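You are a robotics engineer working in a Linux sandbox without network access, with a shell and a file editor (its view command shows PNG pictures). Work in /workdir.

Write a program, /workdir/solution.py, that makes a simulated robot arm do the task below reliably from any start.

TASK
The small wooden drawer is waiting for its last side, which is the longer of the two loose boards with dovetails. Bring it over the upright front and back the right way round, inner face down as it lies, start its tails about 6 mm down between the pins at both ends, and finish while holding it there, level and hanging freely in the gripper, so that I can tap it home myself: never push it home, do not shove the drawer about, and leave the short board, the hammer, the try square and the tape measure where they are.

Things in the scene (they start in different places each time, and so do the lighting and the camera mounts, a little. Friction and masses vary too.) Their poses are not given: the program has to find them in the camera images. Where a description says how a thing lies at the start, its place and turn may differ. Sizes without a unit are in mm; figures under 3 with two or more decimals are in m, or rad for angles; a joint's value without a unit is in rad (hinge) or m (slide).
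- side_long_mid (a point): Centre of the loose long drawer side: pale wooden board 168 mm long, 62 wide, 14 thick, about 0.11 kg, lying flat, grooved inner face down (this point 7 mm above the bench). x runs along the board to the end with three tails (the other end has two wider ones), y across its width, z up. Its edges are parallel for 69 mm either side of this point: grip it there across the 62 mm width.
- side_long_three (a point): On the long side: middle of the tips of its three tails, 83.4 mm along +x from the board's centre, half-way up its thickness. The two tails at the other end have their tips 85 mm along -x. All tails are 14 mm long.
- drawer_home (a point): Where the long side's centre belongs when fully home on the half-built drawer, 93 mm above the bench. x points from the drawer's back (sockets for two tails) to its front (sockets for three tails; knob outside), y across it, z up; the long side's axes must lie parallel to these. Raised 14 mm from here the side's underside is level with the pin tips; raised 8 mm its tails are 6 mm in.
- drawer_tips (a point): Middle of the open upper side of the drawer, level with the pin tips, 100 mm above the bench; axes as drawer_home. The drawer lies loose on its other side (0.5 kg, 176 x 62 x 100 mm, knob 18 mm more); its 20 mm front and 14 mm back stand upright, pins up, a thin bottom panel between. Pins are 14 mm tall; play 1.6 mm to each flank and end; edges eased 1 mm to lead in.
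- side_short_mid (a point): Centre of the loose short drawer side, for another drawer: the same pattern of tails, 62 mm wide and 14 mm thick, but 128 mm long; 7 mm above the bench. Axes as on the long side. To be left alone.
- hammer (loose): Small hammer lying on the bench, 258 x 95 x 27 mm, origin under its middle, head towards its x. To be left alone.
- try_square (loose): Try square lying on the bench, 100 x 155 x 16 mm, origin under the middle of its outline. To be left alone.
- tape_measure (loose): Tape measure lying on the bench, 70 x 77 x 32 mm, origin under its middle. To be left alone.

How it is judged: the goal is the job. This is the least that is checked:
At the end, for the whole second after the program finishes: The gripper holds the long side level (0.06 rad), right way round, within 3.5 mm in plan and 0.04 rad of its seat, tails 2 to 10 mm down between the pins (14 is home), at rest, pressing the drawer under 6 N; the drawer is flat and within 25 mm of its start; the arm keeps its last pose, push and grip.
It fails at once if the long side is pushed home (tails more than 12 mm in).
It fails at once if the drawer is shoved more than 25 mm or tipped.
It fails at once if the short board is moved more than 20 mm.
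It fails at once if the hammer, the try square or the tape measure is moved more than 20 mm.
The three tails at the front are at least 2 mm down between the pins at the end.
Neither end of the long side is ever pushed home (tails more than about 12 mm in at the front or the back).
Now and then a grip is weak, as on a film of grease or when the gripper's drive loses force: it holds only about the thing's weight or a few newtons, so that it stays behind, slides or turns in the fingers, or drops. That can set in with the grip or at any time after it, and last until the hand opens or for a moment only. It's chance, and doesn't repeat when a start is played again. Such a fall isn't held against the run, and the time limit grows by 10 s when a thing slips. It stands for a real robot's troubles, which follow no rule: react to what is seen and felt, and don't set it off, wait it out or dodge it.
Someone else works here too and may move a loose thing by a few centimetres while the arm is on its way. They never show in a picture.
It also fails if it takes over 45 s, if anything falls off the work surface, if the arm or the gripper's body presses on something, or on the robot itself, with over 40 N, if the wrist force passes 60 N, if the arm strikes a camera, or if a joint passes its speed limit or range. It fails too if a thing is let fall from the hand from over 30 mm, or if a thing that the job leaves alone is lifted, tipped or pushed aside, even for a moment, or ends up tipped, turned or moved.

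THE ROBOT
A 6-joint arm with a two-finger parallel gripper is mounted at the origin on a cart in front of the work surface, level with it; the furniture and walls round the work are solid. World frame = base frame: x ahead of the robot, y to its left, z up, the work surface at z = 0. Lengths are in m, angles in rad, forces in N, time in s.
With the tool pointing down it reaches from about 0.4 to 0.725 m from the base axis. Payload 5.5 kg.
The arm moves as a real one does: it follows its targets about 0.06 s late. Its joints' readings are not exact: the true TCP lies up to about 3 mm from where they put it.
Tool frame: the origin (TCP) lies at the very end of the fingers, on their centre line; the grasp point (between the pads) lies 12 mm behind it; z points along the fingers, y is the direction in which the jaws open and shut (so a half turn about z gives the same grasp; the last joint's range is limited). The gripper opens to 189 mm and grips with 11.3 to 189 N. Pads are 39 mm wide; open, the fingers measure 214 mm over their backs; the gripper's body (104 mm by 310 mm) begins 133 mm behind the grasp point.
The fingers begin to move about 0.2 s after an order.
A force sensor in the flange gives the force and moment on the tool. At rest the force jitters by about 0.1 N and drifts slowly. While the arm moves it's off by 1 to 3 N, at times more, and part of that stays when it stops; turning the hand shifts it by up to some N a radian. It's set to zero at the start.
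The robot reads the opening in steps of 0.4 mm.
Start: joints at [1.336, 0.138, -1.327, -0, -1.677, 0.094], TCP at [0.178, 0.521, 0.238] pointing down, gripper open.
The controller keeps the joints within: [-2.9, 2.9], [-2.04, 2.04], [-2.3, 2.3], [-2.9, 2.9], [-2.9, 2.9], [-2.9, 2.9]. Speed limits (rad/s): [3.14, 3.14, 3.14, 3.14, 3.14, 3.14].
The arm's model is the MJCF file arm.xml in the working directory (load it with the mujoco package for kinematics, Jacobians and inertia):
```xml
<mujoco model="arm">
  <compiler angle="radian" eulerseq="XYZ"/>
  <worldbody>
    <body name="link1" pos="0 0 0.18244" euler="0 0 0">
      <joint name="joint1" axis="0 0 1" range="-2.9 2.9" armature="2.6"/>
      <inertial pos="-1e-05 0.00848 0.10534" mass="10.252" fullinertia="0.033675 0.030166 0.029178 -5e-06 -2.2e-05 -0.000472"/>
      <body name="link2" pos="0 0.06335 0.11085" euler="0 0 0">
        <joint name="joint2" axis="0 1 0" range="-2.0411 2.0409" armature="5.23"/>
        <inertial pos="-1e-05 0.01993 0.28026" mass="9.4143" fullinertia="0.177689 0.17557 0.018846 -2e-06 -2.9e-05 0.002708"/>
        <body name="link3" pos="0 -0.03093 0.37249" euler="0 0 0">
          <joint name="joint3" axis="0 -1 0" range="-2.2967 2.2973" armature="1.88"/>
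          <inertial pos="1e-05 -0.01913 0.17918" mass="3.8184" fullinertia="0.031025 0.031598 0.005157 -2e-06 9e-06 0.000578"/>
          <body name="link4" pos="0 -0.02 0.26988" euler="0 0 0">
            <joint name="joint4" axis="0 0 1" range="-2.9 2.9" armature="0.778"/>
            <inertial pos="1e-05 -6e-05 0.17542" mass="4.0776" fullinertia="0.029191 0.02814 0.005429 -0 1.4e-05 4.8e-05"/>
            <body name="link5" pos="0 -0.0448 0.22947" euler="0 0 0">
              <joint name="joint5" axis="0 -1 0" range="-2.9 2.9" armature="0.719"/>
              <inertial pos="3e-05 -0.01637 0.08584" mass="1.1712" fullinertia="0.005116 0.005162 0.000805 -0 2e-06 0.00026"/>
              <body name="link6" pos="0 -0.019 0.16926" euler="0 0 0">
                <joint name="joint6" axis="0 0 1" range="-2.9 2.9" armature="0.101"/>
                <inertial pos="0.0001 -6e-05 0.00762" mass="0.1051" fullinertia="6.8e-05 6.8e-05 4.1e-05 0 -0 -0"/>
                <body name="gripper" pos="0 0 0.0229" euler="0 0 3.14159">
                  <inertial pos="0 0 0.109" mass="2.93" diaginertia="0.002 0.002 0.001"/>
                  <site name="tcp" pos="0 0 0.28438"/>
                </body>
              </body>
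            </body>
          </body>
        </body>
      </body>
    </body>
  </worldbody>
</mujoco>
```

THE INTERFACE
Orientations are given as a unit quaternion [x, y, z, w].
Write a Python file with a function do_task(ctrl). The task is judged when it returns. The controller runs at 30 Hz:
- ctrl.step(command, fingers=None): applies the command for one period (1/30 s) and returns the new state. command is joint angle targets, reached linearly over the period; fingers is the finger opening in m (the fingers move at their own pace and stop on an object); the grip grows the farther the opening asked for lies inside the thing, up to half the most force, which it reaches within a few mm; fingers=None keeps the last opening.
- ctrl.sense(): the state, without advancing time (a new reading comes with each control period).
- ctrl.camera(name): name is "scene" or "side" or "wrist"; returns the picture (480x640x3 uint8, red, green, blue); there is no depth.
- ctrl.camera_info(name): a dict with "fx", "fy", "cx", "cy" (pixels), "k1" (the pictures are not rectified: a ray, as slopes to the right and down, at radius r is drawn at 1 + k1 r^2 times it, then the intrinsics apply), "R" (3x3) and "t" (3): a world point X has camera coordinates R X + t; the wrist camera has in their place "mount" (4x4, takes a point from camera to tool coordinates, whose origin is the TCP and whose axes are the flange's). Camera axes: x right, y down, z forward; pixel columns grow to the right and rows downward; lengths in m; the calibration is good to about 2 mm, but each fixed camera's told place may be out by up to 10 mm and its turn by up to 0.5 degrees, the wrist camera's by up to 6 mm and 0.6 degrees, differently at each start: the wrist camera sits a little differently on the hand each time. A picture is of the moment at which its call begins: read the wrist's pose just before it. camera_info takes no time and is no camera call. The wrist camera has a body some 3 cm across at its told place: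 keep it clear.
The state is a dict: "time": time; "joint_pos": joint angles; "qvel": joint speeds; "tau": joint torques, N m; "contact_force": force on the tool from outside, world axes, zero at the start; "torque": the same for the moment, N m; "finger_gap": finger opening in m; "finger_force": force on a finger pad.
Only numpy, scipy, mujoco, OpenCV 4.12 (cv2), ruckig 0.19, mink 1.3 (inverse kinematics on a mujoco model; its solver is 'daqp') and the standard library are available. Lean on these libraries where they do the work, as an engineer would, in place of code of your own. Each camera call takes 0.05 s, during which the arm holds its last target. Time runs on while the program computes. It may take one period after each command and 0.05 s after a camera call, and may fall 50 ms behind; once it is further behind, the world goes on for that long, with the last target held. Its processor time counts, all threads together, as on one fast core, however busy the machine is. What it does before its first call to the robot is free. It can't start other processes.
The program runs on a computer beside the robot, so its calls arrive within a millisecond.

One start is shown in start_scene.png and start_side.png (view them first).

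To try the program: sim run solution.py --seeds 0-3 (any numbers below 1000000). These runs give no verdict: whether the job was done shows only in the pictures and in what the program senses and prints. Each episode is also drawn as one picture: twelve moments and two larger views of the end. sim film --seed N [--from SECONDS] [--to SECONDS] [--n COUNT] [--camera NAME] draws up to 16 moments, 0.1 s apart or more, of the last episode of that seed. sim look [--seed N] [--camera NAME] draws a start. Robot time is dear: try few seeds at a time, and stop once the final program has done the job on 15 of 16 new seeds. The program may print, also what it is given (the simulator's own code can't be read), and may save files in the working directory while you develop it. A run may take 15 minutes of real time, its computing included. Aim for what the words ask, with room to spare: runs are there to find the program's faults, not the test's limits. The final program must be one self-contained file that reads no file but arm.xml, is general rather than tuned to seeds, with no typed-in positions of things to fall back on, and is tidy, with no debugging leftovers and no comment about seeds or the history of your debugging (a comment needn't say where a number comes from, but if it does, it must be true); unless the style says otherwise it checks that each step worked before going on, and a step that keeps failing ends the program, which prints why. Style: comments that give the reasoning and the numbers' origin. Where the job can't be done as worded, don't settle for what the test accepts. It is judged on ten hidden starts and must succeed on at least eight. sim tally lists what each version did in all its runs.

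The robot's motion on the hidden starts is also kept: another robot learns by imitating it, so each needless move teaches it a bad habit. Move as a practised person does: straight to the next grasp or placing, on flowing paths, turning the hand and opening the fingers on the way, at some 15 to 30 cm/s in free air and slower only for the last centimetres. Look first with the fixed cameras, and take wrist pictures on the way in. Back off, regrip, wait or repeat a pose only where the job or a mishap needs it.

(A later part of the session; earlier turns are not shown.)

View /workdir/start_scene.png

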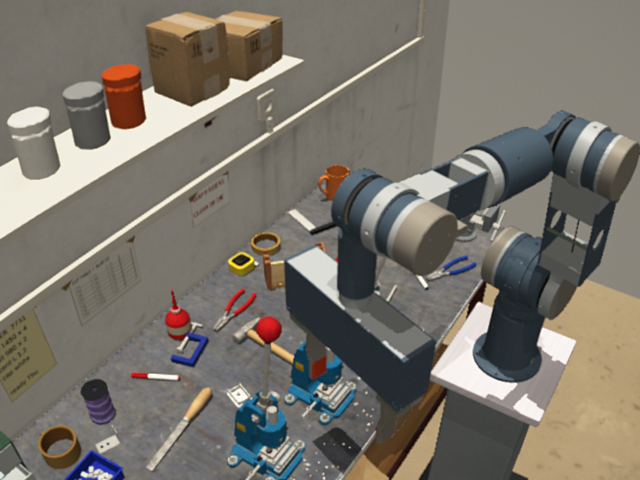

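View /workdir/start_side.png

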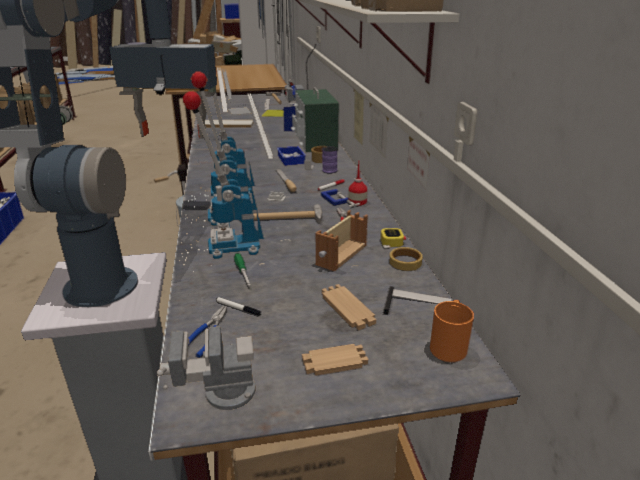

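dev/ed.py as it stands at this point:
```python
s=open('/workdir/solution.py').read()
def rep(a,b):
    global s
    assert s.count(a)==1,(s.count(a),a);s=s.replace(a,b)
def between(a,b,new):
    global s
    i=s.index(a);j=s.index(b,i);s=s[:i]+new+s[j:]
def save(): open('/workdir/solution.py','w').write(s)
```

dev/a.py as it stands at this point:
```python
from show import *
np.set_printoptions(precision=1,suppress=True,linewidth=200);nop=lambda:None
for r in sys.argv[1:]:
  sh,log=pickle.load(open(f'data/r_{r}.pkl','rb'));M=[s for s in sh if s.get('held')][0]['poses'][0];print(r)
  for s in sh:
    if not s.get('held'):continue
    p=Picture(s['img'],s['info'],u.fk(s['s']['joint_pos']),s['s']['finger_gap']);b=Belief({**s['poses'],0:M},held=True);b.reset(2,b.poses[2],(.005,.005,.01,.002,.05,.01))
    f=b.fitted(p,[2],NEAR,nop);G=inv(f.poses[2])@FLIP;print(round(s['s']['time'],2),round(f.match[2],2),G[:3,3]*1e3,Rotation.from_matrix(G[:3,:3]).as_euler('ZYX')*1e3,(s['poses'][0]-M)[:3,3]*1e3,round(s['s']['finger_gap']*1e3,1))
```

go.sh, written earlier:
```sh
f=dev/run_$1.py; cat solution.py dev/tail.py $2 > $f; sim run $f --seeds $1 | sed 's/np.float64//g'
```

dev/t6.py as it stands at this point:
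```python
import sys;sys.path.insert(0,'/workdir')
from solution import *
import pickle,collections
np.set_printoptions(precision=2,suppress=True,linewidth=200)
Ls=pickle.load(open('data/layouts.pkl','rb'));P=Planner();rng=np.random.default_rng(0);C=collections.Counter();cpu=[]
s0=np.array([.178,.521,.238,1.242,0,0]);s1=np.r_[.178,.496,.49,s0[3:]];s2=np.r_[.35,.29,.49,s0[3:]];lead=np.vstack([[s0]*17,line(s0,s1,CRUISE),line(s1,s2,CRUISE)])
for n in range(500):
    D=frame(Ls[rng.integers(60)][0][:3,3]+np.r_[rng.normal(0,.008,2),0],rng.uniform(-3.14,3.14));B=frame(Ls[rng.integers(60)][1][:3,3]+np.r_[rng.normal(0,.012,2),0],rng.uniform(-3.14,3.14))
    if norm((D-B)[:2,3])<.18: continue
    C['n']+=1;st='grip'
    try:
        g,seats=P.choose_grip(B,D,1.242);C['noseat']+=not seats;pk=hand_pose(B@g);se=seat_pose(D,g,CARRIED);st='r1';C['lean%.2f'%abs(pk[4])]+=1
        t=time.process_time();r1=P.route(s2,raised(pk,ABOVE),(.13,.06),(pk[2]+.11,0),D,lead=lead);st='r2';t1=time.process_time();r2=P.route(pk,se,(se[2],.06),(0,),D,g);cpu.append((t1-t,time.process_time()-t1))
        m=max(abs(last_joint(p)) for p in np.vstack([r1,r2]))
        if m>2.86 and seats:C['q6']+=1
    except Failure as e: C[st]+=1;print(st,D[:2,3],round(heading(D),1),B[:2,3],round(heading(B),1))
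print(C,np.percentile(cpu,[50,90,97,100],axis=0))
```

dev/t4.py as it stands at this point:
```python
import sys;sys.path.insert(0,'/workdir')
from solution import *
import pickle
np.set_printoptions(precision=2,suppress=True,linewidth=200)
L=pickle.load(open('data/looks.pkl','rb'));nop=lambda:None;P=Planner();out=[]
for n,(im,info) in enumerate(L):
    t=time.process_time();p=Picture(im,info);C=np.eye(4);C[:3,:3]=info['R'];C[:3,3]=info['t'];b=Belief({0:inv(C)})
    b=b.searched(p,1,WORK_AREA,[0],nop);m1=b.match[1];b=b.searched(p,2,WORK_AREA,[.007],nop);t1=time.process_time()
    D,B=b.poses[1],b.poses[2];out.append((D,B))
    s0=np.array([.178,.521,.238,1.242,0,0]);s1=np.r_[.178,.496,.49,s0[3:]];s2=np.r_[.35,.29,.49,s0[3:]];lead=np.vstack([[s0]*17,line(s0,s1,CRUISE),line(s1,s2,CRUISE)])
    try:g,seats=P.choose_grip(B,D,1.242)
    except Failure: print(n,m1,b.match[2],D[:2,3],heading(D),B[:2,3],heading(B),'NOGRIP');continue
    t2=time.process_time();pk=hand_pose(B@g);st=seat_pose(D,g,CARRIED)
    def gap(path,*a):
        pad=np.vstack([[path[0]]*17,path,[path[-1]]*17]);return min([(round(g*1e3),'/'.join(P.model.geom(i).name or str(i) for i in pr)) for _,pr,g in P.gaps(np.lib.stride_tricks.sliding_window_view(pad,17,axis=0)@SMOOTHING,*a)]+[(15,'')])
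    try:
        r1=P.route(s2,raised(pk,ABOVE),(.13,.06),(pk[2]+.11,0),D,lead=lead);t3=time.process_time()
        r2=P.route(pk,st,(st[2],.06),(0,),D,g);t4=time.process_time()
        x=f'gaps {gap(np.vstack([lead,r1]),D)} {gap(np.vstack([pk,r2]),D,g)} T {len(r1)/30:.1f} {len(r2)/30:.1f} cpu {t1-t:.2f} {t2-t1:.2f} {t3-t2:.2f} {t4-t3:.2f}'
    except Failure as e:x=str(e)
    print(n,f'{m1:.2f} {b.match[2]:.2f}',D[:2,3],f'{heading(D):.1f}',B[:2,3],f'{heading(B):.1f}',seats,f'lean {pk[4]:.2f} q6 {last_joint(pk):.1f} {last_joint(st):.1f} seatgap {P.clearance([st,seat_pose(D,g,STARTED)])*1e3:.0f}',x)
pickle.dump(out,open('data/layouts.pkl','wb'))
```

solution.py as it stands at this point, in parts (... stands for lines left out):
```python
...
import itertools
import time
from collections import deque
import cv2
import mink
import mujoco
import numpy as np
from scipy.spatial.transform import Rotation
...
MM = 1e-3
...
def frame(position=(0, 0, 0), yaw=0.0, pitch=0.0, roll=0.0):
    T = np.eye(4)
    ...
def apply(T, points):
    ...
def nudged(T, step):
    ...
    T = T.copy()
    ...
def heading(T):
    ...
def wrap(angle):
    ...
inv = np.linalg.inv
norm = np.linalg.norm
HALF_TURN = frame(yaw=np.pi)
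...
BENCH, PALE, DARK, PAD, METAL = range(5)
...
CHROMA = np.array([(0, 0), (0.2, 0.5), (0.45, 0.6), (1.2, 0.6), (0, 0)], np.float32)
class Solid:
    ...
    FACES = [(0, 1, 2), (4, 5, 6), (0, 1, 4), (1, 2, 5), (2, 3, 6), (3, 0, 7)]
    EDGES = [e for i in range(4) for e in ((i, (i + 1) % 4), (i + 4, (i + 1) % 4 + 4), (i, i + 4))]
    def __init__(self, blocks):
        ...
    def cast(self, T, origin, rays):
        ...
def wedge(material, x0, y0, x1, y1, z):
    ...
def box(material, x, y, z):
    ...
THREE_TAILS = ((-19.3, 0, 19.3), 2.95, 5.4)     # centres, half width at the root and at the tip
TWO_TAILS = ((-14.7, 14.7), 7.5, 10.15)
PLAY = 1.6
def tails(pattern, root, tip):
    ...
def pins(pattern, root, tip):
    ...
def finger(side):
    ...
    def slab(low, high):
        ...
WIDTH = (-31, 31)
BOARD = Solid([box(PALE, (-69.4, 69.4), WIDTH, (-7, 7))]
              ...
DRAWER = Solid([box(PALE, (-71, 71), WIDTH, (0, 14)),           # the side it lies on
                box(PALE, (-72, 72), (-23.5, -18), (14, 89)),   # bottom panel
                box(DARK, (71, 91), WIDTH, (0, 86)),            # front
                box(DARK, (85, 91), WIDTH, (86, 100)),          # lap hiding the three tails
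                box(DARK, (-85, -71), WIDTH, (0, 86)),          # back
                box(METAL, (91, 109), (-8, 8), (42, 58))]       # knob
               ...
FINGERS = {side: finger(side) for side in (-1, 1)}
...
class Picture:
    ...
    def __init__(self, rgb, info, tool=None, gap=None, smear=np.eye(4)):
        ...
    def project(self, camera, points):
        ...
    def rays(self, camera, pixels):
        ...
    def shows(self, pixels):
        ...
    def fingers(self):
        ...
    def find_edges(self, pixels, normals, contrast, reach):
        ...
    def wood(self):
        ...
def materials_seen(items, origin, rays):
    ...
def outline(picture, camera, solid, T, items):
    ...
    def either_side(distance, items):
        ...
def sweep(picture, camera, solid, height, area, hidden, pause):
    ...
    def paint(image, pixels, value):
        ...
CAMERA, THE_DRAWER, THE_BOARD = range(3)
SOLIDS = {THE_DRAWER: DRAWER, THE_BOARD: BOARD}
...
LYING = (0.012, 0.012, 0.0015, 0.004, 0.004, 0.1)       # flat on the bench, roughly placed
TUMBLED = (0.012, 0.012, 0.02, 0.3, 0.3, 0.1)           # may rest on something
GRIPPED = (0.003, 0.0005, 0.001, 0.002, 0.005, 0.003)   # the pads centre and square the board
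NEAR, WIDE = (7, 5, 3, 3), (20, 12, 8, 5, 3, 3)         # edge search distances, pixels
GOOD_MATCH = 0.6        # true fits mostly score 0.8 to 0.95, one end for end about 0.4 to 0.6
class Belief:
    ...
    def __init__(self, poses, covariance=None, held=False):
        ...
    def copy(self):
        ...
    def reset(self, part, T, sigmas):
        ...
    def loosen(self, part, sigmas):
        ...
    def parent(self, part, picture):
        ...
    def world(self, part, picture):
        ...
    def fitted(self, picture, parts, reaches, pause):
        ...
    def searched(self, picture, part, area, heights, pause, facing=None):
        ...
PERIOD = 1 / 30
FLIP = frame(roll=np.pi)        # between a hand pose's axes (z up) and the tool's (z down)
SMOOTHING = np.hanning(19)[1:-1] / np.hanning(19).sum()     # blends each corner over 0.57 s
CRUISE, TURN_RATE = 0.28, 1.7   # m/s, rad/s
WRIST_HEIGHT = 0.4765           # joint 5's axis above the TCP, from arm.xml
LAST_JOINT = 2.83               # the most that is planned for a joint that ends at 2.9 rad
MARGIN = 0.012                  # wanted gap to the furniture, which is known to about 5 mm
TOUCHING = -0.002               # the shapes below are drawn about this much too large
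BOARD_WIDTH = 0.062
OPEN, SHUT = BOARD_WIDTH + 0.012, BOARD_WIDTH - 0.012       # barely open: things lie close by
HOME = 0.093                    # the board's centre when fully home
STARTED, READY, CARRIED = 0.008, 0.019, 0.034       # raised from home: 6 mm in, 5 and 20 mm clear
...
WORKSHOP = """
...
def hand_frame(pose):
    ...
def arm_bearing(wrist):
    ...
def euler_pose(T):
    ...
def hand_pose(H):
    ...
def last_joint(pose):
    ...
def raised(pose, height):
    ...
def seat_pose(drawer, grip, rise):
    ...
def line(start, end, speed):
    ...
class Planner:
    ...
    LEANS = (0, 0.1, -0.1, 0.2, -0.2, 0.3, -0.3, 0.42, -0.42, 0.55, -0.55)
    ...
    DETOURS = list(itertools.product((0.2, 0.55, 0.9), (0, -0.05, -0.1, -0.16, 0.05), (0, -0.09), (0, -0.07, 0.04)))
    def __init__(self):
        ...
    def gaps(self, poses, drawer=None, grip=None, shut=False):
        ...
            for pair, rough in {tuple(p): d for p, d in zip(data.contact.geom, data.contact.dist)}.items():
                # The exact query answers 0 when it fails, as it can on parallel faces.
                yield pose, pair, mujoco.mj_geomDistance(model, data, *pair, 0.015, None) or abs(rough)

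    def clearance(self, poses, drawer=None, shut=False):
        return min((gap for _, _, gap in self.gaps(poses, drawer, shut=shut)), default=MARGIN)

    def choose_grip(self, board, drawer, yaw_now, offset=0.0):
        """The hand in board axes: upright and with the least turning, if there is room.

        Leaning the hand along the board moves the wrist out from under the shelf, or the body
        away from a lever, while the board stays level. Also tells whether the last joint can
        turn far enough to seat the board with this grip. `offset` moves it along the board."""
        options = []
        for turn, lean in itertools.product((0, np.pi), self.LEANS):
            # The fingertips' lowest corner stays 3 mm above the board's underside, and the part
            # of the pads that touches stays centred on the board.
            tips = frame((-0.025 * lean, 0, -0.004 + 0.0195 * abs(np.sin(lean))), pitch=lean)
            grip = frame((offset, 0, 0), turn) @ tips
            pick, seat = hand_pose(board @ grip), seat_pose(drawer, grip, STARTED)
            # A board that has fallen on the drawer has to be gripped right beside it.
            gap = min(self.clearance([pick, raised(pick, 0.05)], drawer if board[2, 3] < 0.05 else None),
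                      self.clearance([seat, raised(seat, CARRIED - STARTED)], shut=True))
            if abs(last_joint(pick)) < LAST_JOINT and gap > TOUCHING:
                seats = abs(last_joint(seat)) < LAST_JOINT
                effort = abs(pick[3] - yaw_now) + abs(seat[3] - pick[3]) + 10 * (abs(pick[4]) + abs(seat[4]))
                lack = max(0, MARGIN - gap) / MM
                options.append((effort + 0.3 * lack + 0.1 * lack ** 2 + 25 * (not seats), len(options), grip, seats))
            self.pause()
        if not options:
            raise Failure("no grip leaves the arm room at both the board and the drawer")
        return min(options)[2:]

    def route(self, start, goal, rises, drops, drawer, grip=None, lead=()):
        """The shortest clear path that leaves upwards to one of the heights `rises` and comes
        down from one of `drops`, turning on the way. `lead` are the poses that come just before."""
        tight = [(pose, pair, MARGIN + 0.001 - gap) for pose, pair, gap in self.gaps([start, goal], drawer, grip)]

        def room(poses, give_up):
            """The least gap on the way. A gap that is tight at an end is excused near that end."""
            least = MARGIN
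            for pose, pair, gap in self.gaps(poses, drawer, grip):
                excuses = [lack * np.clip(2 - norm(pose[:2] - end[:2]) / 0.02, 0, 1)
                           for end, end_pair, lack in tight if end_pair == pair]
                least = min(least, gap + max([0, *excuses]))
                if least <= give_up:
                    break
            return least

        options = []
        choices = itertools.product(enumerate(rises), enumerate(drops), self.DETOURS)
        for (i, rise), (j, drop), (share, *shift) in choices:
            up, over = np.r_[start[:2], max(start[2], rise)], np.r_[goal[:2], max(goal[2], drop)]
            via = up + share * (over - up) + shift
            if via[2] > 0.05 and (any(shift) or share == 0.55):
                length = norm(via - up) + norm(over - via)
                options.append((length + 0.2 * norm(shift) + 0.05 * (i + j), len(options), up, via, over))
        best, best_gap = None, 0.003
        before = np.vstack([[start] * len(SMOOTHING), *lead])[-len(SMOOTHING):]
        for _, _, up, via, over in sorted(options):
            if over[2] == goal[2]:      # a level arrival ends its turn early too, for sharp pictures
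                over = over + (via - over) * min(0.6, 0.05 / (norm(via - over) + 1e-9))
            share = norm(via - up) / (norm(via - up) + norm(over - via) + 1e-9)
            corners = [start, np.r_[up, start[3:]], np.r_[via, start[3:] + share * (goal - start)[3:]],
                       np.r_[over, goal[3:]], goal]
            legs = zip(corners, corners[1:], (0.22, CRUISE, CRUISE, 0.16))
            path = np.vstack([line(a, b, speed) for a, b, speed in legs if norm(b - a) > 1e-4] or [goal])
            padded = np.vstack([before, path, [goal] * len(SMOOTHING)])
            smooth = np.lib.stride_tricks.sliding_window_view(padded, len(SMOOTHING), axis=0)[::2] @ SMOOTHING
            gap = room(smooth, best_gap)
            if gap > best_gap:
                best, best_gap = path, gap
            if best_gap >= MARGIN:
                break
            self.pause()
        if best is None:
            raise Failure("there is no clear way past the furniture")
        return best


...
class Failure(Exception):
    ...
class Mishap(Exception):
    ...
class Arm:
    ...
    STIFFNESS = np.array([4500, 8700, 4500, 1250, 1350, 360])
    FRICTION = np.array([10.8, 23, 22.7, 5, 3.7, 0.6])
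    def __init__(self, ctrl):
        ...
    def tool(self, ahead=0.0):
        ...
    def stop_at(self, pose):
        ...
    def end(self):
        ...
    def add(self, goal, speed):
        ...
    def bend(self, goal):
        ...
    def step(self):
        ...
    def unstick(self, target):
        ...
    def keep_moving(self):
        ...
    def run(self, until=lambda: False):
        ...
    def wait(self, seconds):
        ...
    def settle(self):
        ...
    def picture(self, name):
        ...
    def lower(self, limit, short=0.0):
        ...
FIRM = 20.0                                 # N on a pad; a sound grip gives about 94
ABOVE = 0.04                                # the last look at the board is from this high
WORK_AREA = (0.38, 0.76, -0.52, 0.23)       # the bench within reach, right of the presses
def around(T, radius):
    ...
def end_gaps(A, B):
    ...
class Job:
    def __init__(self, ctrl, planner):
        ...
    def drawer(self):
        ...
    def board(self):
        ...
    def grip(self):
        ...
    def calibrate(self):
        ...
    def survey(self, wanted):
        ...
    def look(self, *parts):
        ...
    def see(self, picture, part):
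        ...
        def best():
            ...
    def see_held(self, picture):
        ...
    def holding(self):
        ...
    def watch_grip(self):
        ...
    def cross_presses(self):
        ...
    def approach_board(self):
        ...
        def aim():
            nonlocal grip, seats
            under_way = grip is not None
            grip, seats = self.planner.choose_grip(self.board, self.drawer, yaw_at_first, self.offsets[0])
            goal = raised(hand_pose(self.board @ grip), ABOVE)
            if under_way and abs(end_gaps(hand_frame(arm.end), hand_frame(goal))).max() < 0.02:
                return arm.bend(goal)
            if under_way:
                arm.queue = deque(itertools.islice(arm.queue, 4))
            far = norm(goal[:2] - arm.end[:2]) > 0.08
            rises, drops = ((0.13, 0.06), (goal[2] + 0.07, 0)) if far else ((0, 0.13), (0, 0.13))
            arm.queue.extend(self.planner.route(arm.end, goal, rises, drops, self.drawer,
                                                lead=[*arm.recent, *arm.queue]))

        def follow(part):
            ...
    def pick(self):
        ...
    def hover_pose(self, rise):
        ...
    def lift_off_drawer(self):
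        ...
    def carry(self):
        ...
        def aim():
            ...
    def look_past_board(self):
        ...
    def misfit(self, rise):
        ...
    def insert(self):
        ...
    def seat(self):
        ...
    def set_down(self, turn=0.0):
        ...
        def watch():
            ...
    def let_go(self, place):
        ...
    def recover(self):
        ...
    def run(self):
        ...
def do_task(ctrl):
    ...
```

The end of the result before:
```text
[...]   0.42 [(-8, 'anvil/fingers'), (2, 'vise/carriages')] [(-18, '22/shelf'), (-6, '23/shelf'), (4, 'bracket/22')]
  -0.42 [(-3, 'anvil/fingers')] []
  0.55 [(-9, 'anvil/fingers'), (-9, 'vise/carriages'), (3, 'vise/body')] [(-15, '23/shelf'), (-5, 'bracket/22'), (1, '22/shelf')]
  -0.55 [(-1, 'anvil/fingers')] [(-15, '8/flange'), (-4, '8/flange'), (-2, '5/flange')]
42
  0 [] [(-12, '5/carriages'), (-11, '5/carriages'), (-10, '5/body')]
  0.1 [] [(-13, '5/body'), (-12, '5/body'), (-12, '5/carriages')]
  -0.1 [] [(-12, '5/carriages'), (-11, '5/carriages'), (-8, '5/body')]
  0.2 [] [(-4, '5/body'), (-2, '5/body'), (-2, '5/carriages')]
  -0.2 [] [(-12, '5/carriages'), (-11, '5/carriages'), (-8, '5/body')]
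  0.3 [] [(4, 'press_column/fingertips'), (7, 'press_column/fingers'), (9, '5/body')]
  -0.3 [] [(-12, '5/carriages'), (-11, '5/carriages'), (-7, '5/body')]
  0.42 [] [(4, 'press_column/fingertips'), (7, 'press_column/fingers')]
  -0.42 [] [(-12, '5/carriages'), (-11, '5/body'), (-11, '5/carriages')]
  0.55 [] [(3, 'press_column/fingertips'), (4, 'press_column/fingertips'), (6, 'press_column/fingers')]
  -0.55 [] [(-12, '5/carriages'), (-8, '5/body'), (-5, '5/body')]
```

```bash
cd /workdir; cat > dev/t7.py <<'E'
import sys;sys.path.insert(0,'/workdir')
from solution import *
import pickle
np.set_printoptions(precision=3,suppress=True,linewidth=200)
P=Planner();Ls=pickle.load(open('data/layouts_200.pkl','rb')) if 0 else None
L=pickle.load(open('data/looks.pkl','rb'));nop=lambda:None
nm=lambda pr:'/'.join(P.model.geom(i).name or str(i) for i in pr)
for n in map(int,sys.argv[1:]):
    im,info=L[n];p=Picture(im,info);C=np.eye(4);C[:3,:3]=info['R'];C[:3,3]=info['t'];b=Belief({0:inv(C)})
    b=b.searched(p,1,WORK_AREA,[0],nop);b=b.searched(p,2,WORK_AREA,[.007],nop);D,B=b.poses[1],b.poses[2]
    print(n,euler_pose(D),euler_pose(B))
    for off in (0,.03,-.03):
        try:g,seats=P.choose_grip(B,D,1.242,off)
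        except Failure: print(off,'nogrip');continue
        pk=hand_pose(B@g);st=seat_pose(D,g,CARRIED);print(off,pk,st,P.clearance([pk],D),P.clearance([st],shut=True))
        s0=np.array([.178,.521,.238,1.242,0,0]);s1=np.r_[.178,.496,.49,s0[3:]];s2=np.r_[.35,.29,.49,s0[3:]];lead=np.vstack([[s0]*17,line(s0,s1,CRUISE),line(s1,s2,CRUISE)])
        for nme,f in (('r1',lambda:P.route(s2,raised(pk,ABOVE),(.13,.06),(pk[2]+.11,0),D,lead=lead)),('r2',lambda:P.route(pk,st,(st[2],.06),(0,),D,g))):
            try:print(nme,len(f()))
            except Failure: print(nme,'fail')
        path=np.vstack([line(pk,np.r_[pk[:2],st[2],pk[3:]],.2),line(np.r_[pk[:2],st[2],pk[3:]],st,.28)])
        print([(np.round(p[:4],2).tolist(),nm(pr),round(d*1e3)) for p,pr,d in P.gaps(path[::4],D,g) if d<.005])
E
python dev/t7.py 22 55
```

```text
22 [ 0.476  0.128 -0.001 -1.919 -0.002 -0.002] [ 0.588 -0.129  0.007  2.928  0.     0.001]
0 [ 0.577 -0.127  0.01  -0.214  0.42  -0.001] [0.472 0.118 0.13  1.223 0.422 0.003] 0.006454929106666122 0.015
r1 77
r2 fail
[([0.58, -0.13, 0.1, -0.21], '23/shelf', -4), ([0.58, -0.13, 0.12, -0.21], '22/shelf', -2), ([0.58, -0.13, 0.12, -0.21], '23/shelf', -16), ([0.57, -0.1, 0.13, -0.06], '22/shelf', -4), ([0.57, -0.1, 0.13, -0.06], '23/shelf', -38), ([0.55, -0.07, 0.13, 0.13], 'bracket/22', -42), ([0.55, -0.07, 0.13, 0.13], 'bracket/23', -7), ([0.55, -0.07, 0.13, 0.13], '22/shelf', -6), ([0.55, -0.07, 0.13, 0.13], '23/shelf', -26), ([0.54, -0.03, 0.13, 0.33], 'bracket/22', -37), ([0.54, -0.03, 0.13, 0.33], 'bracket/23', -16), ([0.54, -0.03, 0.13, 0.33], '22/shelf', -8), ([0.54, -0.03, 0.13, 0.33], '23/shelf', -11), ([0.52, -0.0, 0.13, 0.53], 'bracket/22', -11), ([0.52, -0.0, 0.13, 0.53], '22/shelf', -9), ([0.51, 0.03, 0.13, 0.73], '22/shelf', -10)]
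0.03 [ 0.572 -0.125  0.013 -0.213 -0.55  -0.001] [ 0.471  0.113  0.132  1.221 -0.548  0.003] 0.011675677283773445 0.009723133063036578
r1 78
r2 50
[]
-0.03 [ 0.612 -0.134  0.006 -0.213  0.2   -0.001] [0.485 0.151 0.126 1.223 0.202 0.002] 0.012 0.015
r1 80
r2 46
[([0.61, -0.13, 0.09, -0.21], '22/shelf', -1), ([0.61, -0.13, 0.12, -0.21], '22/shelf', -28), ([0.61, -0.13, 0.12, -0.21], '23/shelf', -15), ([0.6, -0.11, 0.13, -0.09], '22/shelf', -32), ([0.6, -0.11, 0.13, -0.09], '23/shelf', -29), ([0.59, -0.08, 0.13, 0.08], 'bracket/22', -14), ([0.59, -0.08, 0.13, 0.08], '22/shelf', -32), ([0.59, -0.08, 0.13, 0.08], '23/shelf', -24), ([0.57, -0.04, 0.13, 0.25], 'bracket/22', -16), ([0.57, -0.04, 0.13, 0.25], 'bracket/23', -1), ([0.57, -0.04, 0.13, 0.25], '22/shelf', -34), ([0.57, -0.04, 0.13, 0.25], '23/shelf', -18), ([0.56, -0.01, 0.13, 0.42], 'bracket/22', 2), ([0.56, -0.01, 0.13, 0.42], '22/shelf', -26), ([0.56, -0.01, 0.13, 0.42], '23/shelf', -3), ([0.54, 0.03, 0.13, 0.59], '22/shelf', -10)]
55 [ 0.5    0.127 -0.001 -0.022  0.001  0.   ] [ 0.441 -0.388  0.006 -1.71  -0.004  0.   ]
0 nogrip
0.03 nogrip
-0.03 [ 0.445 -0.359  0.002  1.431  0.004 -0.   ] [ 0.47   0.128  0.122  3.12  -0.001 -0.   ] 0.013939303669263551 0.012
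r1 95
r2 72
[]
```

```bash
cd /workdir/dev; python - <<'E'
from ed import *
between('    def choose_grip(self','    def route(self','''    def choose_grip(self, board, drawer, yaw_now, offsets):
        """The hand in board axes: upright, at the first of the `offsets` along the board and with
        the least turning, if there is room.

        Leaning the hand along the board moves the wrist out from under the shelf, or the body
        away from a lever, while the board stays level. Also tells whether the last joint can
        turn far enough to seat the board with this grip."""
        best, least = None, np.inf
        for offset, lean, turn in itertools.product(offsets, self.LEANS, (0, np.pi)):
            # Costs are in radians of turning; leaning and the other offsets are second choices.
            cost = 20 * abs(lean) + 5 * (offset != offsets[0])
            if cost >= least:
                continue
            # The fingertips' lowest corner stays 3 mm above the board's underside, and the part
            # of the pads that touches stays where the offset says.
            tips = frame((-0.025 * lean, 0, -0.004 + 0.0195 * abs(np.sin(lean))), pitch=lean)
            grip = frame((offset, 0, 0), turn) @ tips
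            pick, seat = hand_pose(board @ grip), seat_pose(drawer, grip, STARTED)
            # A board that has fallen on the drawer has to be gripped right beside it.
            gap = min(self.clearance([pick, raised(pick, 0.05)], drawer if board[2, 3] < 0.05 else None),
                      self.clearance([seat, raised(seat, CARRIED - STARTED)], shut=True))
            seats, lack = abs(last_joint(seat)) < LAST_JOINT, max(0, MARGIN - gap) / MM
            cost += abs(pick[3] - yaw_now) + abs(seat[3] - pick[3]) + 0.3 * lack + 0.1 * lack ** 2 + 25 * (not seats)
            if abs(last_joint(pick)) < LAST_JOINT and gap > TOUCHING and cost < least:
                best, least = (grip, seats), cost
            self.pause()
        if best is None:
            raise Failure("no grip leaves the arm room at both the board and the drawer")
        return best

''')
rep("yaw_at_first, self.offsets[0])","yaw_at_first, self.offsets)")
save()
E
cd ..; grep -n "def route" -B3 solution.py; sed -i 's/choose_grip(B,D,1.242)/choose_grip(B,D,1.242,(0,.03,-.03))/' dev/t4.py dev/t6.py; sed -i 's/lean {pk\[4\]:.2f}/lean {pk[4]:.2f} off {g[0,3]:.2f}/' dev/t4.py; python dev/t4.py > t4.txt; grep -v "lean -\?0.00 off -\?0.00" t4.txt; python dev/t6.py
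```

```text
608-            raise Failure("no grip leaves the arm room at both the board and the drawer")
609-        return best
610-
611:    def route(self, start, goal, rises, drops, drawer, grip=None, lead=()):
8 0.83 0.96 [ 0.61 -0.04] 1.3 [ 0.57 -0.31] -2.9 True lean 0.42 off 0.01 q6 -0.5 1.5 seatgap 12 gaps (12, '8/body') (13, '22/wall') T 3.3 2.0 cpu 0.71 0.04 0.25 0.02
13 0.91 0.96 [0.6  0.11] 1.2 [ 0.55 -0.16] -1.1 True lean -0.10 off 0.00 q6 1.0 -1.0 seatgap 15 gaps (15, '') (15, '') T 2.7 2.2 cpu 0.61 0.01 0.01 0.01
15 0.63 0.59 [0.62 0.06] 2.0 [ 0.45 -0.34] -0.0 True lean 0.20 off -0.01 q6 -0.5 -1.7 seatgap 15 gaps (12, '8/fingers') (15, '') T 3.0 2.2 cpu 0.71 0.02 0.01 0.01
16 0.83 0.94 [ 0.67 -0.02] 1.6 [ 0.55 -0.29] -0.7 True lean -0.55 off 0.01 q6 0.4 -1.9 seatgap 13 gaps (15, '') (13, 'wall/body') T 3.0 2.2 cpu 0.70 0.04 0.01 0.01
18 0.86 0.94 [0.63 0.13] 2.3 [ 0.62 -0.28] -1.8 True lean -0.20 off -0.01 q6 -1.8 1.3 seatgap 12 gaps (15, '') (15, '') T 3.0 2.1 cpu 0.63 0.01 0.01 0.01
22 0.86 0.97 [0.48 0.13] -1.9 [ 0.59 -0.13] 2.9 True lean 0.20 off -0.02 q6 0.1 -0.7 seatgap 15 gaps (15, '') (5, '14/24') T 2.7 1.5 cpu 0.63 0.04 0.16 0.11
27 0.82 0.97 [ 0.63 -0.04] 2.3 [ 0.48 -0.35] 3.1 True lean -0.10 off -0.00 q6 -0.6 1.0 seatgap 12 gaps (15, '') (12, '22/shelf') T 3.1 1.9 cpu 0.80 0.01 0.01 0.01
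28 0.84 0.96 [0.66 0.04] -2.4 [ 0.54 -0.17] -0.4 True lean 0.20 off -0.01 q6 0.2 2.4 seatgap 14 gaps (13, '22/shelf') (13, '22/shelf') T 3.0 2.0 cpu 0.64 0.02 0.09 0.08
31 0.84 0.98 [0.64 0.03] 2.0 [ 0.57 -0.41] 1.5 True lean 0.20 off -0.01 q6 -1.9 -1.8 seatgap 10 gaps (15, '') (10, '22/shelf') T 3.4 2.2 cpu 0.76 0.01 0.01 0.01
32 0.91 0.93 [ 0.63 -0.  ] 1.4 [ 0.5  -0.21] -0.9 True lean -0.55 off 0.01 q6 0.9 -1.7 seatgap 12 gaps (15, '') (15, '') T 2.8 2.2 cpu 0.75 0.04 0.01 0.01
34 0.78 0.97 [0.67 0.06] 0.4 [ 0.58 -0.38] 0.6 True lean -0.20 off 0.01 q6 -1.3 -0.3 seatgap 15 gaps (15, '') (15, '') T 3.3 2.2 cpu 0.68 0.01 0.01 0.01
38 0.92 0.95 [0.49 0.09] 1.5 [ 0.56 -0.12] -3.0 True lean 0.20 off 0.01 q6 -0.2 1.7 seatgap 15 gaps (11, '14/fingertips') (15, '') T 2.5 1.6 cpu 0.62 0.01 0.11 0.08
40 0.77 0.96 [ 0.63 -0.02] -2.2 [ 0.5  -0.13] -1.4 True lean -0.20 off -0.01 q6 -2.0 -1.1 seatgap 15 gaps (15, '') (15, '') T 2.5 1.3 cpu 0.79 0.01 0.01 0.01
42 0.82 0.95 [0.46 0.16] 1.3 [ 0.5 -0.2] -1.7 True lean -0.10 off 0.03 q6 -1.9 2.4 seatgap 8 gaps (15, '') (6, '5/body') T 2.8 2.8 cpu 0.78 0.04 0.01 0.15
45 0.85 0.95 [0.6  0.12] 2.1 [ 0.59 -0.14] -1.6 True lean -0.10 off -0.00 q6 -1.8 1.4 seatgap 15 gaps (15, '') (15, '') T 2.5 2.1 cpu 0.79 0.01 0.10 0.03
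49 0.83 0.95 [0.65 0.06] -0.9 [ 0.54 -0.3 ] -2.4 True lean 0.20 off 0.01 q6 -1.1 -1.9 seatgap 10 gaps (15, '') (10, '22/shelf') T 3.1 2.1 cpu 0.74 0.02 0.02 0.01
52 0.79 0.95 [ 0.62 -0.07] -0.4 [ 0.48 -0.31] -2.8 True lean 0.10 off 0.00 q6 -0.7 -2.7 seatgap 12 gaps (15, '') (15, '') T 3.0 2.3 cpu 0.71 0.01 0.01 0.01
55 0.72 0.93 [0.5  0.13] -0.0 [ 0.44 -0.39] -1.7 True lean 0.00 off -0.03 q6 -2.0 -2.7 seatgap 12 gaps (15, '') (12, 'press_column/24') T 3.2 2.4 cpu 0.73 0.03 0.01 0.01
61 0.85 0.98 [0.62 0.14] 2.0 [ 0.54 -0.11] -1.8 True lean -0.20 off -0.01 q6 -1.6 1.6 seatgap 15 gaps (13, '8/body') (15, '') T 2.5 2.3 cpu 0.64 0.01 0.01 0.01
62 0.70 0.93 [ 0.64 -0.06] -2.1 [ 0.6  -0.31] 3.1 True lean -0.30 off -0.01 q6 -0.5 -1.2 seatgap 12 gaps (15, '') (11, '22/shelf') T 3.1 1.6 cpu 0.76 0.02 0.01 0.01
63 0.88 0.97 [0.64 0.05] -2.0 [ 0.47 -0.29] 1.4 True lean 0.30 off -0.01 q6 -1.7 1.9 seatgap 12 gaps (15, '') (12, '22/shelf') T 3.0 2.5 cpu 0.64 0.03 0.01 0.13
71 0.84 0.98 [0.68 0.  ] -1.5 [ 0.49 -0.47] 3.1 True lean 0.55 off 0.01 q6 -0.5 -1.3 seatgap 14 gaps (6, '22/wall') (6, '22/wall') T 3.6 2.6 cpu 0.74 0.05 0.07 0.05
74 0.75 0.97 [0.66 0.05] -1.2 [ 0.64 -0.29] 1.5 True lean -0.42 off 0.01 q6 -2.1 1.7 seatgap 15 gaps (15, '') (8, 'mug/carriages') T 3.0 2.5 cpu 0.62 0.04 0.01 0.01
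78 0.76 0.93 [ 0.61 -0.06] -0.4 [ 0.58 -0.21] -0.5 True lean -0.10 off 0.00 q6 0.3 0.4 seatgap 12 gaps (15, '') (15, '') T 2.8 1.2 cpu 0.71 0.01 0.01 0.01
82 0.82 0.97 [0.64 0.01] 2.0 [ 0.47 -0.31] -1.4 True lean -0.30 off -0.01 q6 -2.4 1.5 seatgap 15 gaps (14, '8/fingertips') (15, '') T 3.0 2.6 cpu 0.71 0.03 0.01 0.01
83 0.83 0.97 [0.67 0.05] -1.2 [ 0.5  -0.15] 1.4 True lean -0.42 off 0.01 q6 -1.9 1.7 seatgap 13 gaps (15, '') (13, '22/shelf') T 2.5 2.4 cpu 0.61 0.04 0.01 0.01
84 0.84 0.92 [ 0.65 -0.07] 1.8 [ 0.5  -0.31] 0.8 True lean -0.42 off 0.01 q6 -1.6 -2.1 seatgap 15 gaps (15, '') (15, '') T 3.0 1.6 cpu 0.62 0.03 0.01 0.01
88 0.77 0.94 [0.65 0.04] 0.4 [ 0.47 -0.35] -2.9 True lean 0.20 off 0.01 q6 -0.7 2.8 seatgap 12 gaps (15, '') (11, 'anvil/24') T 3.1 2.6 cpu 0.64 0.02 0.01 0.01
96 0.91 0.98 [ 0.65 -0.01] 0.0 [ 0.59 -0.14] -0.2 True lean -0.10 off 0.00 q6 0.0 0.0 seatgap 10 gaps (15, '') (10, '22/shelf') T 2.6 1.2 cpu 0.77 0.01 0.01 0.01
99 0.88 0.97 [0.66 0.  ] -2.3 [ 0.62 -0.16] -0.7 True lean -0.30 off -0.01 q6 -2.7 -0.9 seatgap 15 gaps (15, '') (15, '') T 2.8 1.8 cpu 0.62 0.02 0.04 0.01
grip [0.64 0.08] -1.3 [ 0.43 -0.38] 1.8
r2 [0.45 0.18] -0.4 [ 0.49 -0.39] 1.0
Counter({'n': 421, 'lean0.00': 323, 'lean0.10': 46, 'lean0.20': 25, 'lean0.30': 12, 'lean0.42': 8, 'noseat': 6, 'q6': 6, 'lean0.55': 6, 'grip': 1, 'r2': 1}) [[0.01 0.01]
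 [0.02 0.03]
 [0.1  0.07]
 [0.21 0.13]]
```

```bash
cd /workdir; for s in 232 271 222 255; do sh go.sh $s > o$s.txt 2>&1 & done; wait; for s in 232 271 222 255; do echo == $s; cat o$s.txt; done
```

```text
== 232
seed 232: ran (21.12 s)
  peaks (forces smoothed over 0.04 s; joint_speed as a share of its limit): {'wrist_N': 7.42, 'joint_speed': 0.42}
  printed:
     3.30 (1,)->[1] m=[0.64] tcp[426.3  54.1 352.5] D[ 626.7   10.4   -1.  1393.5   -0.8   -4.7] Fz 0.8 ff 0
     4.15 (2,)->[2] m=[0.73] tcp[ 480.8 -112.   212.1] B[ 494.9 -201.1    8.  -864.1   -2.5   -1.2] Fz 1.5 ff 0
     4.83 (2,)->[2] m=[0.92] tcp[ 511.6 -206.7  102.5] B[ 496.8 -200.9    8.8 -854.9   -4.2    0.1] Fz -4.3 ff 0
    7.1 s: the fingers did not get a firm hold
     7.52 (2,)->[2] m=[0.99] tcp[ 575.4 -207.9   88.9] B[ 495.7 -201.4    8.6 -850.1   -4.1    0.1] Fz 0.0 ff 0
     7.93 (2,)->[2] m=[0.91] tcp[ 565.  -208.8   93.5] B[ 495.2 -201.5    8.5 -849.6   -4.1    0.1] Fz -0.2 ff 0
    10.2 s: the fingers did not get a firm hold
    10.62 (2,)->[2] m=[0.98] tcp[ 577.2 -208.5   92.9] B[ 495.7 -201.4    8.6 -849.8   -4.1    0.1] Fz 0.0 ff 0
    11.03 (2,)->[2] m=[0.9] tcp[ 566.4 -209.2   96.6] B[ 495.3 -201.5    8.5 -849.5   -4.1    0. ] Fz 0.5 ff 0
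    13.3 s: the fingers did not get a firm hold
    13.72 (2,)->[2] m=[0.98] tcp[ 577.2 -208.5   92.8] B[ 495.7 -201.4    8.5 -849.4   -4.1    0.1] Fz 0.3 ff 0
    14.13 (2,)->[2] m=[0.9] tcp[ 566.4 -209.2   96.5] B[ 495.3 -201.5    8.4 -849.1   -4.1    0. ] Fz 0.3 ff 0
    16.4 s: the fingers did not get a firm hold
    16.78 (2,)->[2] m=[0.98] tcp[ 577.2 -208.6   92.8] B[ 495.8 -201.4    8.5 -849.3   -4.1    0.1] Fz 0.0 ff 0
    17.20 (2,)->[2] m=[0.9] tcp[ 566.5 -209.2   96.5] B[ 495.3 -201.5    8.4 -849.    -4.    -0. ] Fz -0.0 ff 0
    19.4 s: the fingers did not get a firm hold
    Giving up: five tries at the board have failed.
    data/r_91497.pkl end 19.8 stalls [] pics 13
seed 232 drawn, picture: /workdir/pics/film_19_232.png
1 run
== 271
seed 271: stopped at 5.63 s: joint 3 passed its speed limit (5.63 s)
  peaks (forces smoothed over 0.04 s; joint_speed as a share of its limit): {'wrist_N': 22.36, 'joint_speed': 1.16}
  printed:
     3.13 (1,)->[1] m=[0.96] tcp[325.3  58.1 456.7] D[  670.7    16.     -0.3 -1456.8    -0.3     0.4] Fz 0.8 ff 0
     4.95 (2,)->[2] m=[0.96] tcp[ 426.  -352.8  194.8] B[ 490.1 -457.8   10.  3105.7    0.9   -2.2] Fz -1.5 ff 0
     5.53 (2,)->[2] m=[0.97] tcp[ 455.2 -453.3  107.7] B[ 488.7 -458.8    8.4 3101.1    0.3   -2.7] Fz -3.0 ff 0
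    data/r_25590.pkl end 5.6 stalls [] pics 5
seed 271 drawn, picture: /workdir/pics/film_21_271.png
1 run
== 222
seed 222: ran (8.15 s)
  peaks (forces smoothed over 0.04 s; joint_speed as a share of its limit): {'wrist_N': 10.48, 'joint_speed': 0.41}; upsets: ['side_long was moved 31 mm at 4.2 s']
  printed:
     3.00 (1,)->[1] m=[0.93] tcp[430.9 150.4 372.5] D[  471.9   139.9    -0.8 -1915.5     0.1     0.3] Fz 1.3 ff 0
     4.02 (2,)->[2] m=[0.95] tcp[523.8 -35.8 199. ] B[ 584.3 -118.3    6.  2934.9    1.1    2. ] Fz -2.6 ff 0
     4.67 (2,)->[2] m=[0.95] tcp[ 575.8 -126.6   84.8] B[ 612.  -132.3    6.7 2936.8   -0.7   -0.5] Fz 3.1 ff 0
     5.32 (2,)->[2] m=[0.95] tcp[ 624.8 -129.9   65.7] B[ 611.4 -132.4    7.1 2936.9   -1.8   -0.6] Fz 2.4 ff 0
     6.63 (2,)->[2] m=[0.95] tcp[ 638.3 -137.8    5.1] G[ -28.1    0.    -1.7 3140.7   98.9   -0.2] Fz 2.6 ff 94
    Giving up: there is no clear way past the furniture.
    data/r_70877.pkl end 6.8 stalls [] pics 7
seed 222 drawn, picture: /workdir/pics/film_20_222.png
1 run
== 255
seed 255: ran (12.72 s)
  peaks (forces smoothed over 0.04 s; joint_speed as a share of its limit): {'wrist_N': 8.74, 'joint_speed': 0.38}; upsets: ['side_long was moved 26 mm at 4.5 s']
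  printed:
     2.70 (1,)->[1] m=[0.89] tcp[366.  176.9 459.3] D[494.  141.   -0.3  -1.8  -2.1   0.8] Fz 1.2 ff 0
     4.55 (2,)->[2] m=[0.97] tcp[ 422.9 -240.9  186.2] B[  412.7  -389.7     6.8 -1705.8    -0.5    -0.1] Fz 5.1 ff 0
     5.17 (2,)->[2] m=[0.96] tcp[ 437.9 -352.9   98.3] B[  412.9  -390.2     6.9 -1706.     -1.1     0. ] Fz 2.6 ff 0
     6.48 (2,)->[2] m=[0.94] tcp[ 416.9 -360.6    3. ] G[ -30.7    0.1   -3.8 3139.5   -0.5   -0.1] Fz 4.2 ff 94
     7.17 (2,)->[2] m=[0.96] tcp[ 415.5 -359.3   42.3] G[ -30.7    0.1   -3.8 3139.2   -1.3   -0.2] Fz -2.9 ff 95
     9.08 (2, 1)->[2, 1] m=[0.76] tcp[476.5  48.7 124. ] D[495.4 140.3  -0.5  -5.   -3.7   1.3] G[ -30.8    0.    -3.7 3139.1   -2.6   -0.3] mis[  11.3 -109.1   27.7   13.4  -83.7   27.2] Fz -0.6 ff 94
     9.47 (2, 1)->[2, 1] m=[0.67] tcp[466.  119.1 122.9] D[495.8 139.7  -0.5  -5.1  -6.5   2. ] G[ -30.9    0.    -3.5 3139.1   -3.4   -0.4] mis[  2.  -20.6  26.    2.  -20.6  26.2] Fz -1.3 ff 94
    10.02 (2, 1)->[2, 1] m=[0.62] tcp[464.  140.2 116. ] D[495.5 139.6  -0.1  -5.   -5.7   1. ] G[ -30.9    0.    -3.7 3139.    -4.    -0.4] mis[ 0.   0.6 19.1  0.   0.5 18.9] Fz -1.3 ff 94
    11.37 (2, 1)->[2, 1] m=[0.62] tcp[464.1 139.7  97. ] D[495.9 139.5  -0.1  -4.6  -5.7  -0.1] G[ -30.8    0.    -3.8 3139.    -4.3   -0.5] mis[-0.4  0.   0.1 -0.4  0.1  0.1] Fz -1.1 ff 94
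    Holding the side with its tails 5.9 mm in at the front and 5.9 mm at the back.
    data/r_95871.pkl end 11.4 stalls [] pics 11
seed 255 drawn, picture: /workdir/pics/film_18_255.png
1 run
```

```bash
cd /workdir; python - <<'E'
import pickle,numpy as np
np.set_printoptions(precision=2,suppress=True,linewidth=200)
for r in ('91497','25590'):
    s,l=pickle.load(open(f'data/r_{r}.pkl','rb'))
    for q,f,st in l[120:200:6]: print(round(st['time'],2),q,st['joint_pos'])
E
cat > dev/t8.py <<'E'
import sys;sys.path.insert(0,'/workdir')
from solution import *
np.set_printoptions(precision=3,suppress=True,linewidth=200)
P=Planner();nm=lambda pr:'/'.join(P.model.geom(i).name or str(i) for i in pr)
D=frame((.472,.14,0),-1.9155);B=frame((.6114,-.1324,.007),2.937)
g,seats=P.choose_grip(B,D,1.242,(0,.03,-.03));pk=hand_pose(B@g);st=seat_pose(D,g,CARRIED);print(pk,st)
path=np.vstack([line(pk,np.r_[pk[:2],st[2],pk[3:]],.2),line(np.r_[pk[:2],st[2],pk[3:]],st,.28)])
for p,pr,d in P.gaps(path[::3],D,g): print(p[:4],nm(pr),round(d*1e3))
E
python dev/t8.py
```

```text
4.23 [ 0.08 -0.57 -2.16 -0.27 -1.18  0.65] [ 0.08 -0.58 -2.13 -0.25 -1.21  0.61]
4.43 [ 0.08 -0.51 -2.23 -0.4  -1.08  0.91] [ 0.08 -0.53 -2.2  -0.36 -1.11  0.84]
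4.63 [ 0.08 -0.42 -2.27 -0.51 -1.    1.12] [ 0.08 -0.44 -2.25 -0.48 -1.02  1.08]
4.83 [ 0.07 -0.38 -2.32 -0.55 -0.93  1.2 ] [ 0.07 -0.39 -2.29 -0.54 -0.95  1.19]
5.08 [ 0.06 -0.35 -2.36 -0.58 -0.87  1.24] [ 0.06 -0.36 -2.29 -0.57 -0.89  1.23]
5.28 [ 0.05 -0.33 -2.38 -0.6  -0.83  1.26] [ 0.06 -0.34 -2.29 -0.59 -0.84  1.26]
5.48 [ 0.05 -0.32 -2.4  -0.61 -0.8   1.28] [ 0.05 -0.32 -2.29 -0.61 -0.81  1.28]
5.68 [ 0.05 -0.3  -2.41 -0.63 -0.78  1.3 ] [ 0.05 -0.3  -2.29 -0.62 -0.79  1.3 ]
5.88 [ 0.05 -0.29 -2.42 -0.64 -0.77  1.32] [ 0.05 -0.29 -2.29 -0.64 -0.77  1.31]
6.08 [ 0.05 -0.29 -2.42 -0.64 -0.76  1.32] [ 0.05 -0.29 -2.29 -0.64 -0.76  1.32]
6.28 [ 0.05 -0.29 -2.42 -0.64 -0.76  1.32] [ 0.05 -0.29 -2.29 -0.64 -0.76  1.32]
6.48 [ 0.05 -0.29 -2.42 -0.64 -0.76  1.32] [ 0.05 -0.29 -2.29 -0.64 -0.76  1.32]
6.68 [ 0.05 -0.29 -2.42 -0.64 -0.76  1.32] [ 0.05 -0.29 -2.29 -0.64 -0.76  1.32]
6.88 [ 0.05 -0.29 -2.42 -0.64 -0.76  1.32] [ 0.05 -0.29 -2.29 -0.64 -0.76  1.32]
4.18 [-0.13  0.12 -1.3  -0.2  -2.   -0.64] [-0.11  0.1  -1.31 -0.2  -2.02 -0.64]
4.38 [-0.22  0.23 -1.25 -0.22 -1.97 -0.63] [-0.19  0.2  -1.26 -0.21 -1.98 -0.63]
4.58 [-0.29  0.36 -1.16 -0.24 -1.96 -0.62] [-0.27  0.33 -1.19 -0.23 -1.96 -0.63]
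4.78 [-0.36  0.51 -1.04 -0.25 -1.96 -0.61] [-0.34  0.47 -1.07 -0.24 -1.96 -0.61]
5.03 [-0.43  0.69 -0.86 -0.27 -2.   -0.59] [-0.42  0.66 -0.9  -0.26 -1.99 -0.6 ]
5.23 [-0.49  0.91 -0.6  -0.28 -2.07 -0.59] [-0.47  0.85 -0.68 -0.27 -2.05 -0.59]
5.43 [-0.52  1.18 -0.25 -0.3  -2.18 -0.61] [-0.52  1.11 -0.34 -0.29 -2.15 -0.6 ]
[ 0.638 -0.138  0.005 -0.205  0.1   -0.   ] [ 0.481  0.166  0.125  1.226  0.1   -0.   ]
[ 0.638 -0.138  0.072 -0.205] 22/shelf 13
[ 0.638 -0.138  0.072 -0.205] 23/shelf 15
[ 0.638 -0.138  0.092 -0.205] 22/shelf -7
[ 0.638 -0.138  0.092 -0.205] 23/shelf 6
[ 0.638 -0.138  0.112 -0.205] 22/shelf -27
[ 0.638 -0.138  0.112 -0.205] 23/shelf -11
[ 0.634 -0.13   0.125 -0.166] 22/shelf -40
[ 0.634 -0.13   0.125 -0.166] 23/shelf -27
[ 0.621 -0.105  0.125 -0.05 ] flange/shelf 15
[ 0.621 -0.105  0.125 -0.05 ] bracket/22 15
[ 0.621 -0.105  0.125 -0.05 ] 22/shelf -39
[ 0.621 -0.105  0.125 -0.05 ] 23/shelf -29
[ 0.609 -0.08   0.125  0.066] flange/shelf 14
[ 0.609 -0.08   0.125  0.066] bracket/22 -3
[ 0.609 -0.08   0.125  0.066] 22/shelf -37
[ 0.609 -0.08   0.125  0.066] 23/shelf -25
[ 0.596 -0.056  0.125  0.182] flange/shelf 15
[ 0.596 -0.056  0.125  0.182] bracket/22 -3
[ 0.596 -0.056  0.125  0.182] bracket/23 15
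[ 0.596 -0.056  0.125  0.182] 22/shelf -27
[ 0.596 -0.056  0.125  0.182] 23/shelf -14
[ 0.583 -0.031  0.125  0.298] flange/shelf 15
[ 0.583 -0.031  0.125  0.298] bracket/22 14
[ 0.583 -0.031  0.125  0.298] bracket/23 15
[ 0.583 -0.031  0.125  0.298] 22/shelf -16
[ 0.583 -0.031  0.125  0.298] 23/shelf 1
[ 0.57  -0.007  0.125  0.414] bracket/22 15
[ 0.57  -0.007  0.125  0.414] 22/shelf -4
[ 0.57  -0.007  0.125  0.414] 23/shelf 15
[0.558 0.018 0.125 0.53 ] 22/shelf 9
[0.545 0.043 0.125 0.646] 22/shelf 15
[0.532 0.067 0.125 0.762] 14/fingertips 15
[0.532 0.067 0.125 0.762] 14/24 15
[0.519 0.092 0.125 0.878] 14/fingertips 15
[0.519 0.092 0.125 0.878] 14/24 15
[0.507 0.117 0.125 0.994] 5/body 15
[0.507 0.117 0.125 0.994] 14/fingertips 15
[0.507 0.117 0.125 0.994] 14/24 15
[0.494 0.141 0.125 1.11 ] 5/carriages 15
[0.494 0.141 0.125 1.11 ] 5/body 15
[0.494 0.141 0.125 1.11 ] 14/fingertips 15
[0.494 0.141 0.125 1.11 ] 14/24 15
[0.481 0.166 0.125 1.226] press_column/fingertips 15
[0.481 0.166 0.125 1.226] 5/carriages 15
[0.481 0.166 0.125 1.226] 5/body 13
[0.481 0.166 0.125 1.226] 14/fingertips 15
[0.481 0.166 0.125 1.226] 14/24 15
```

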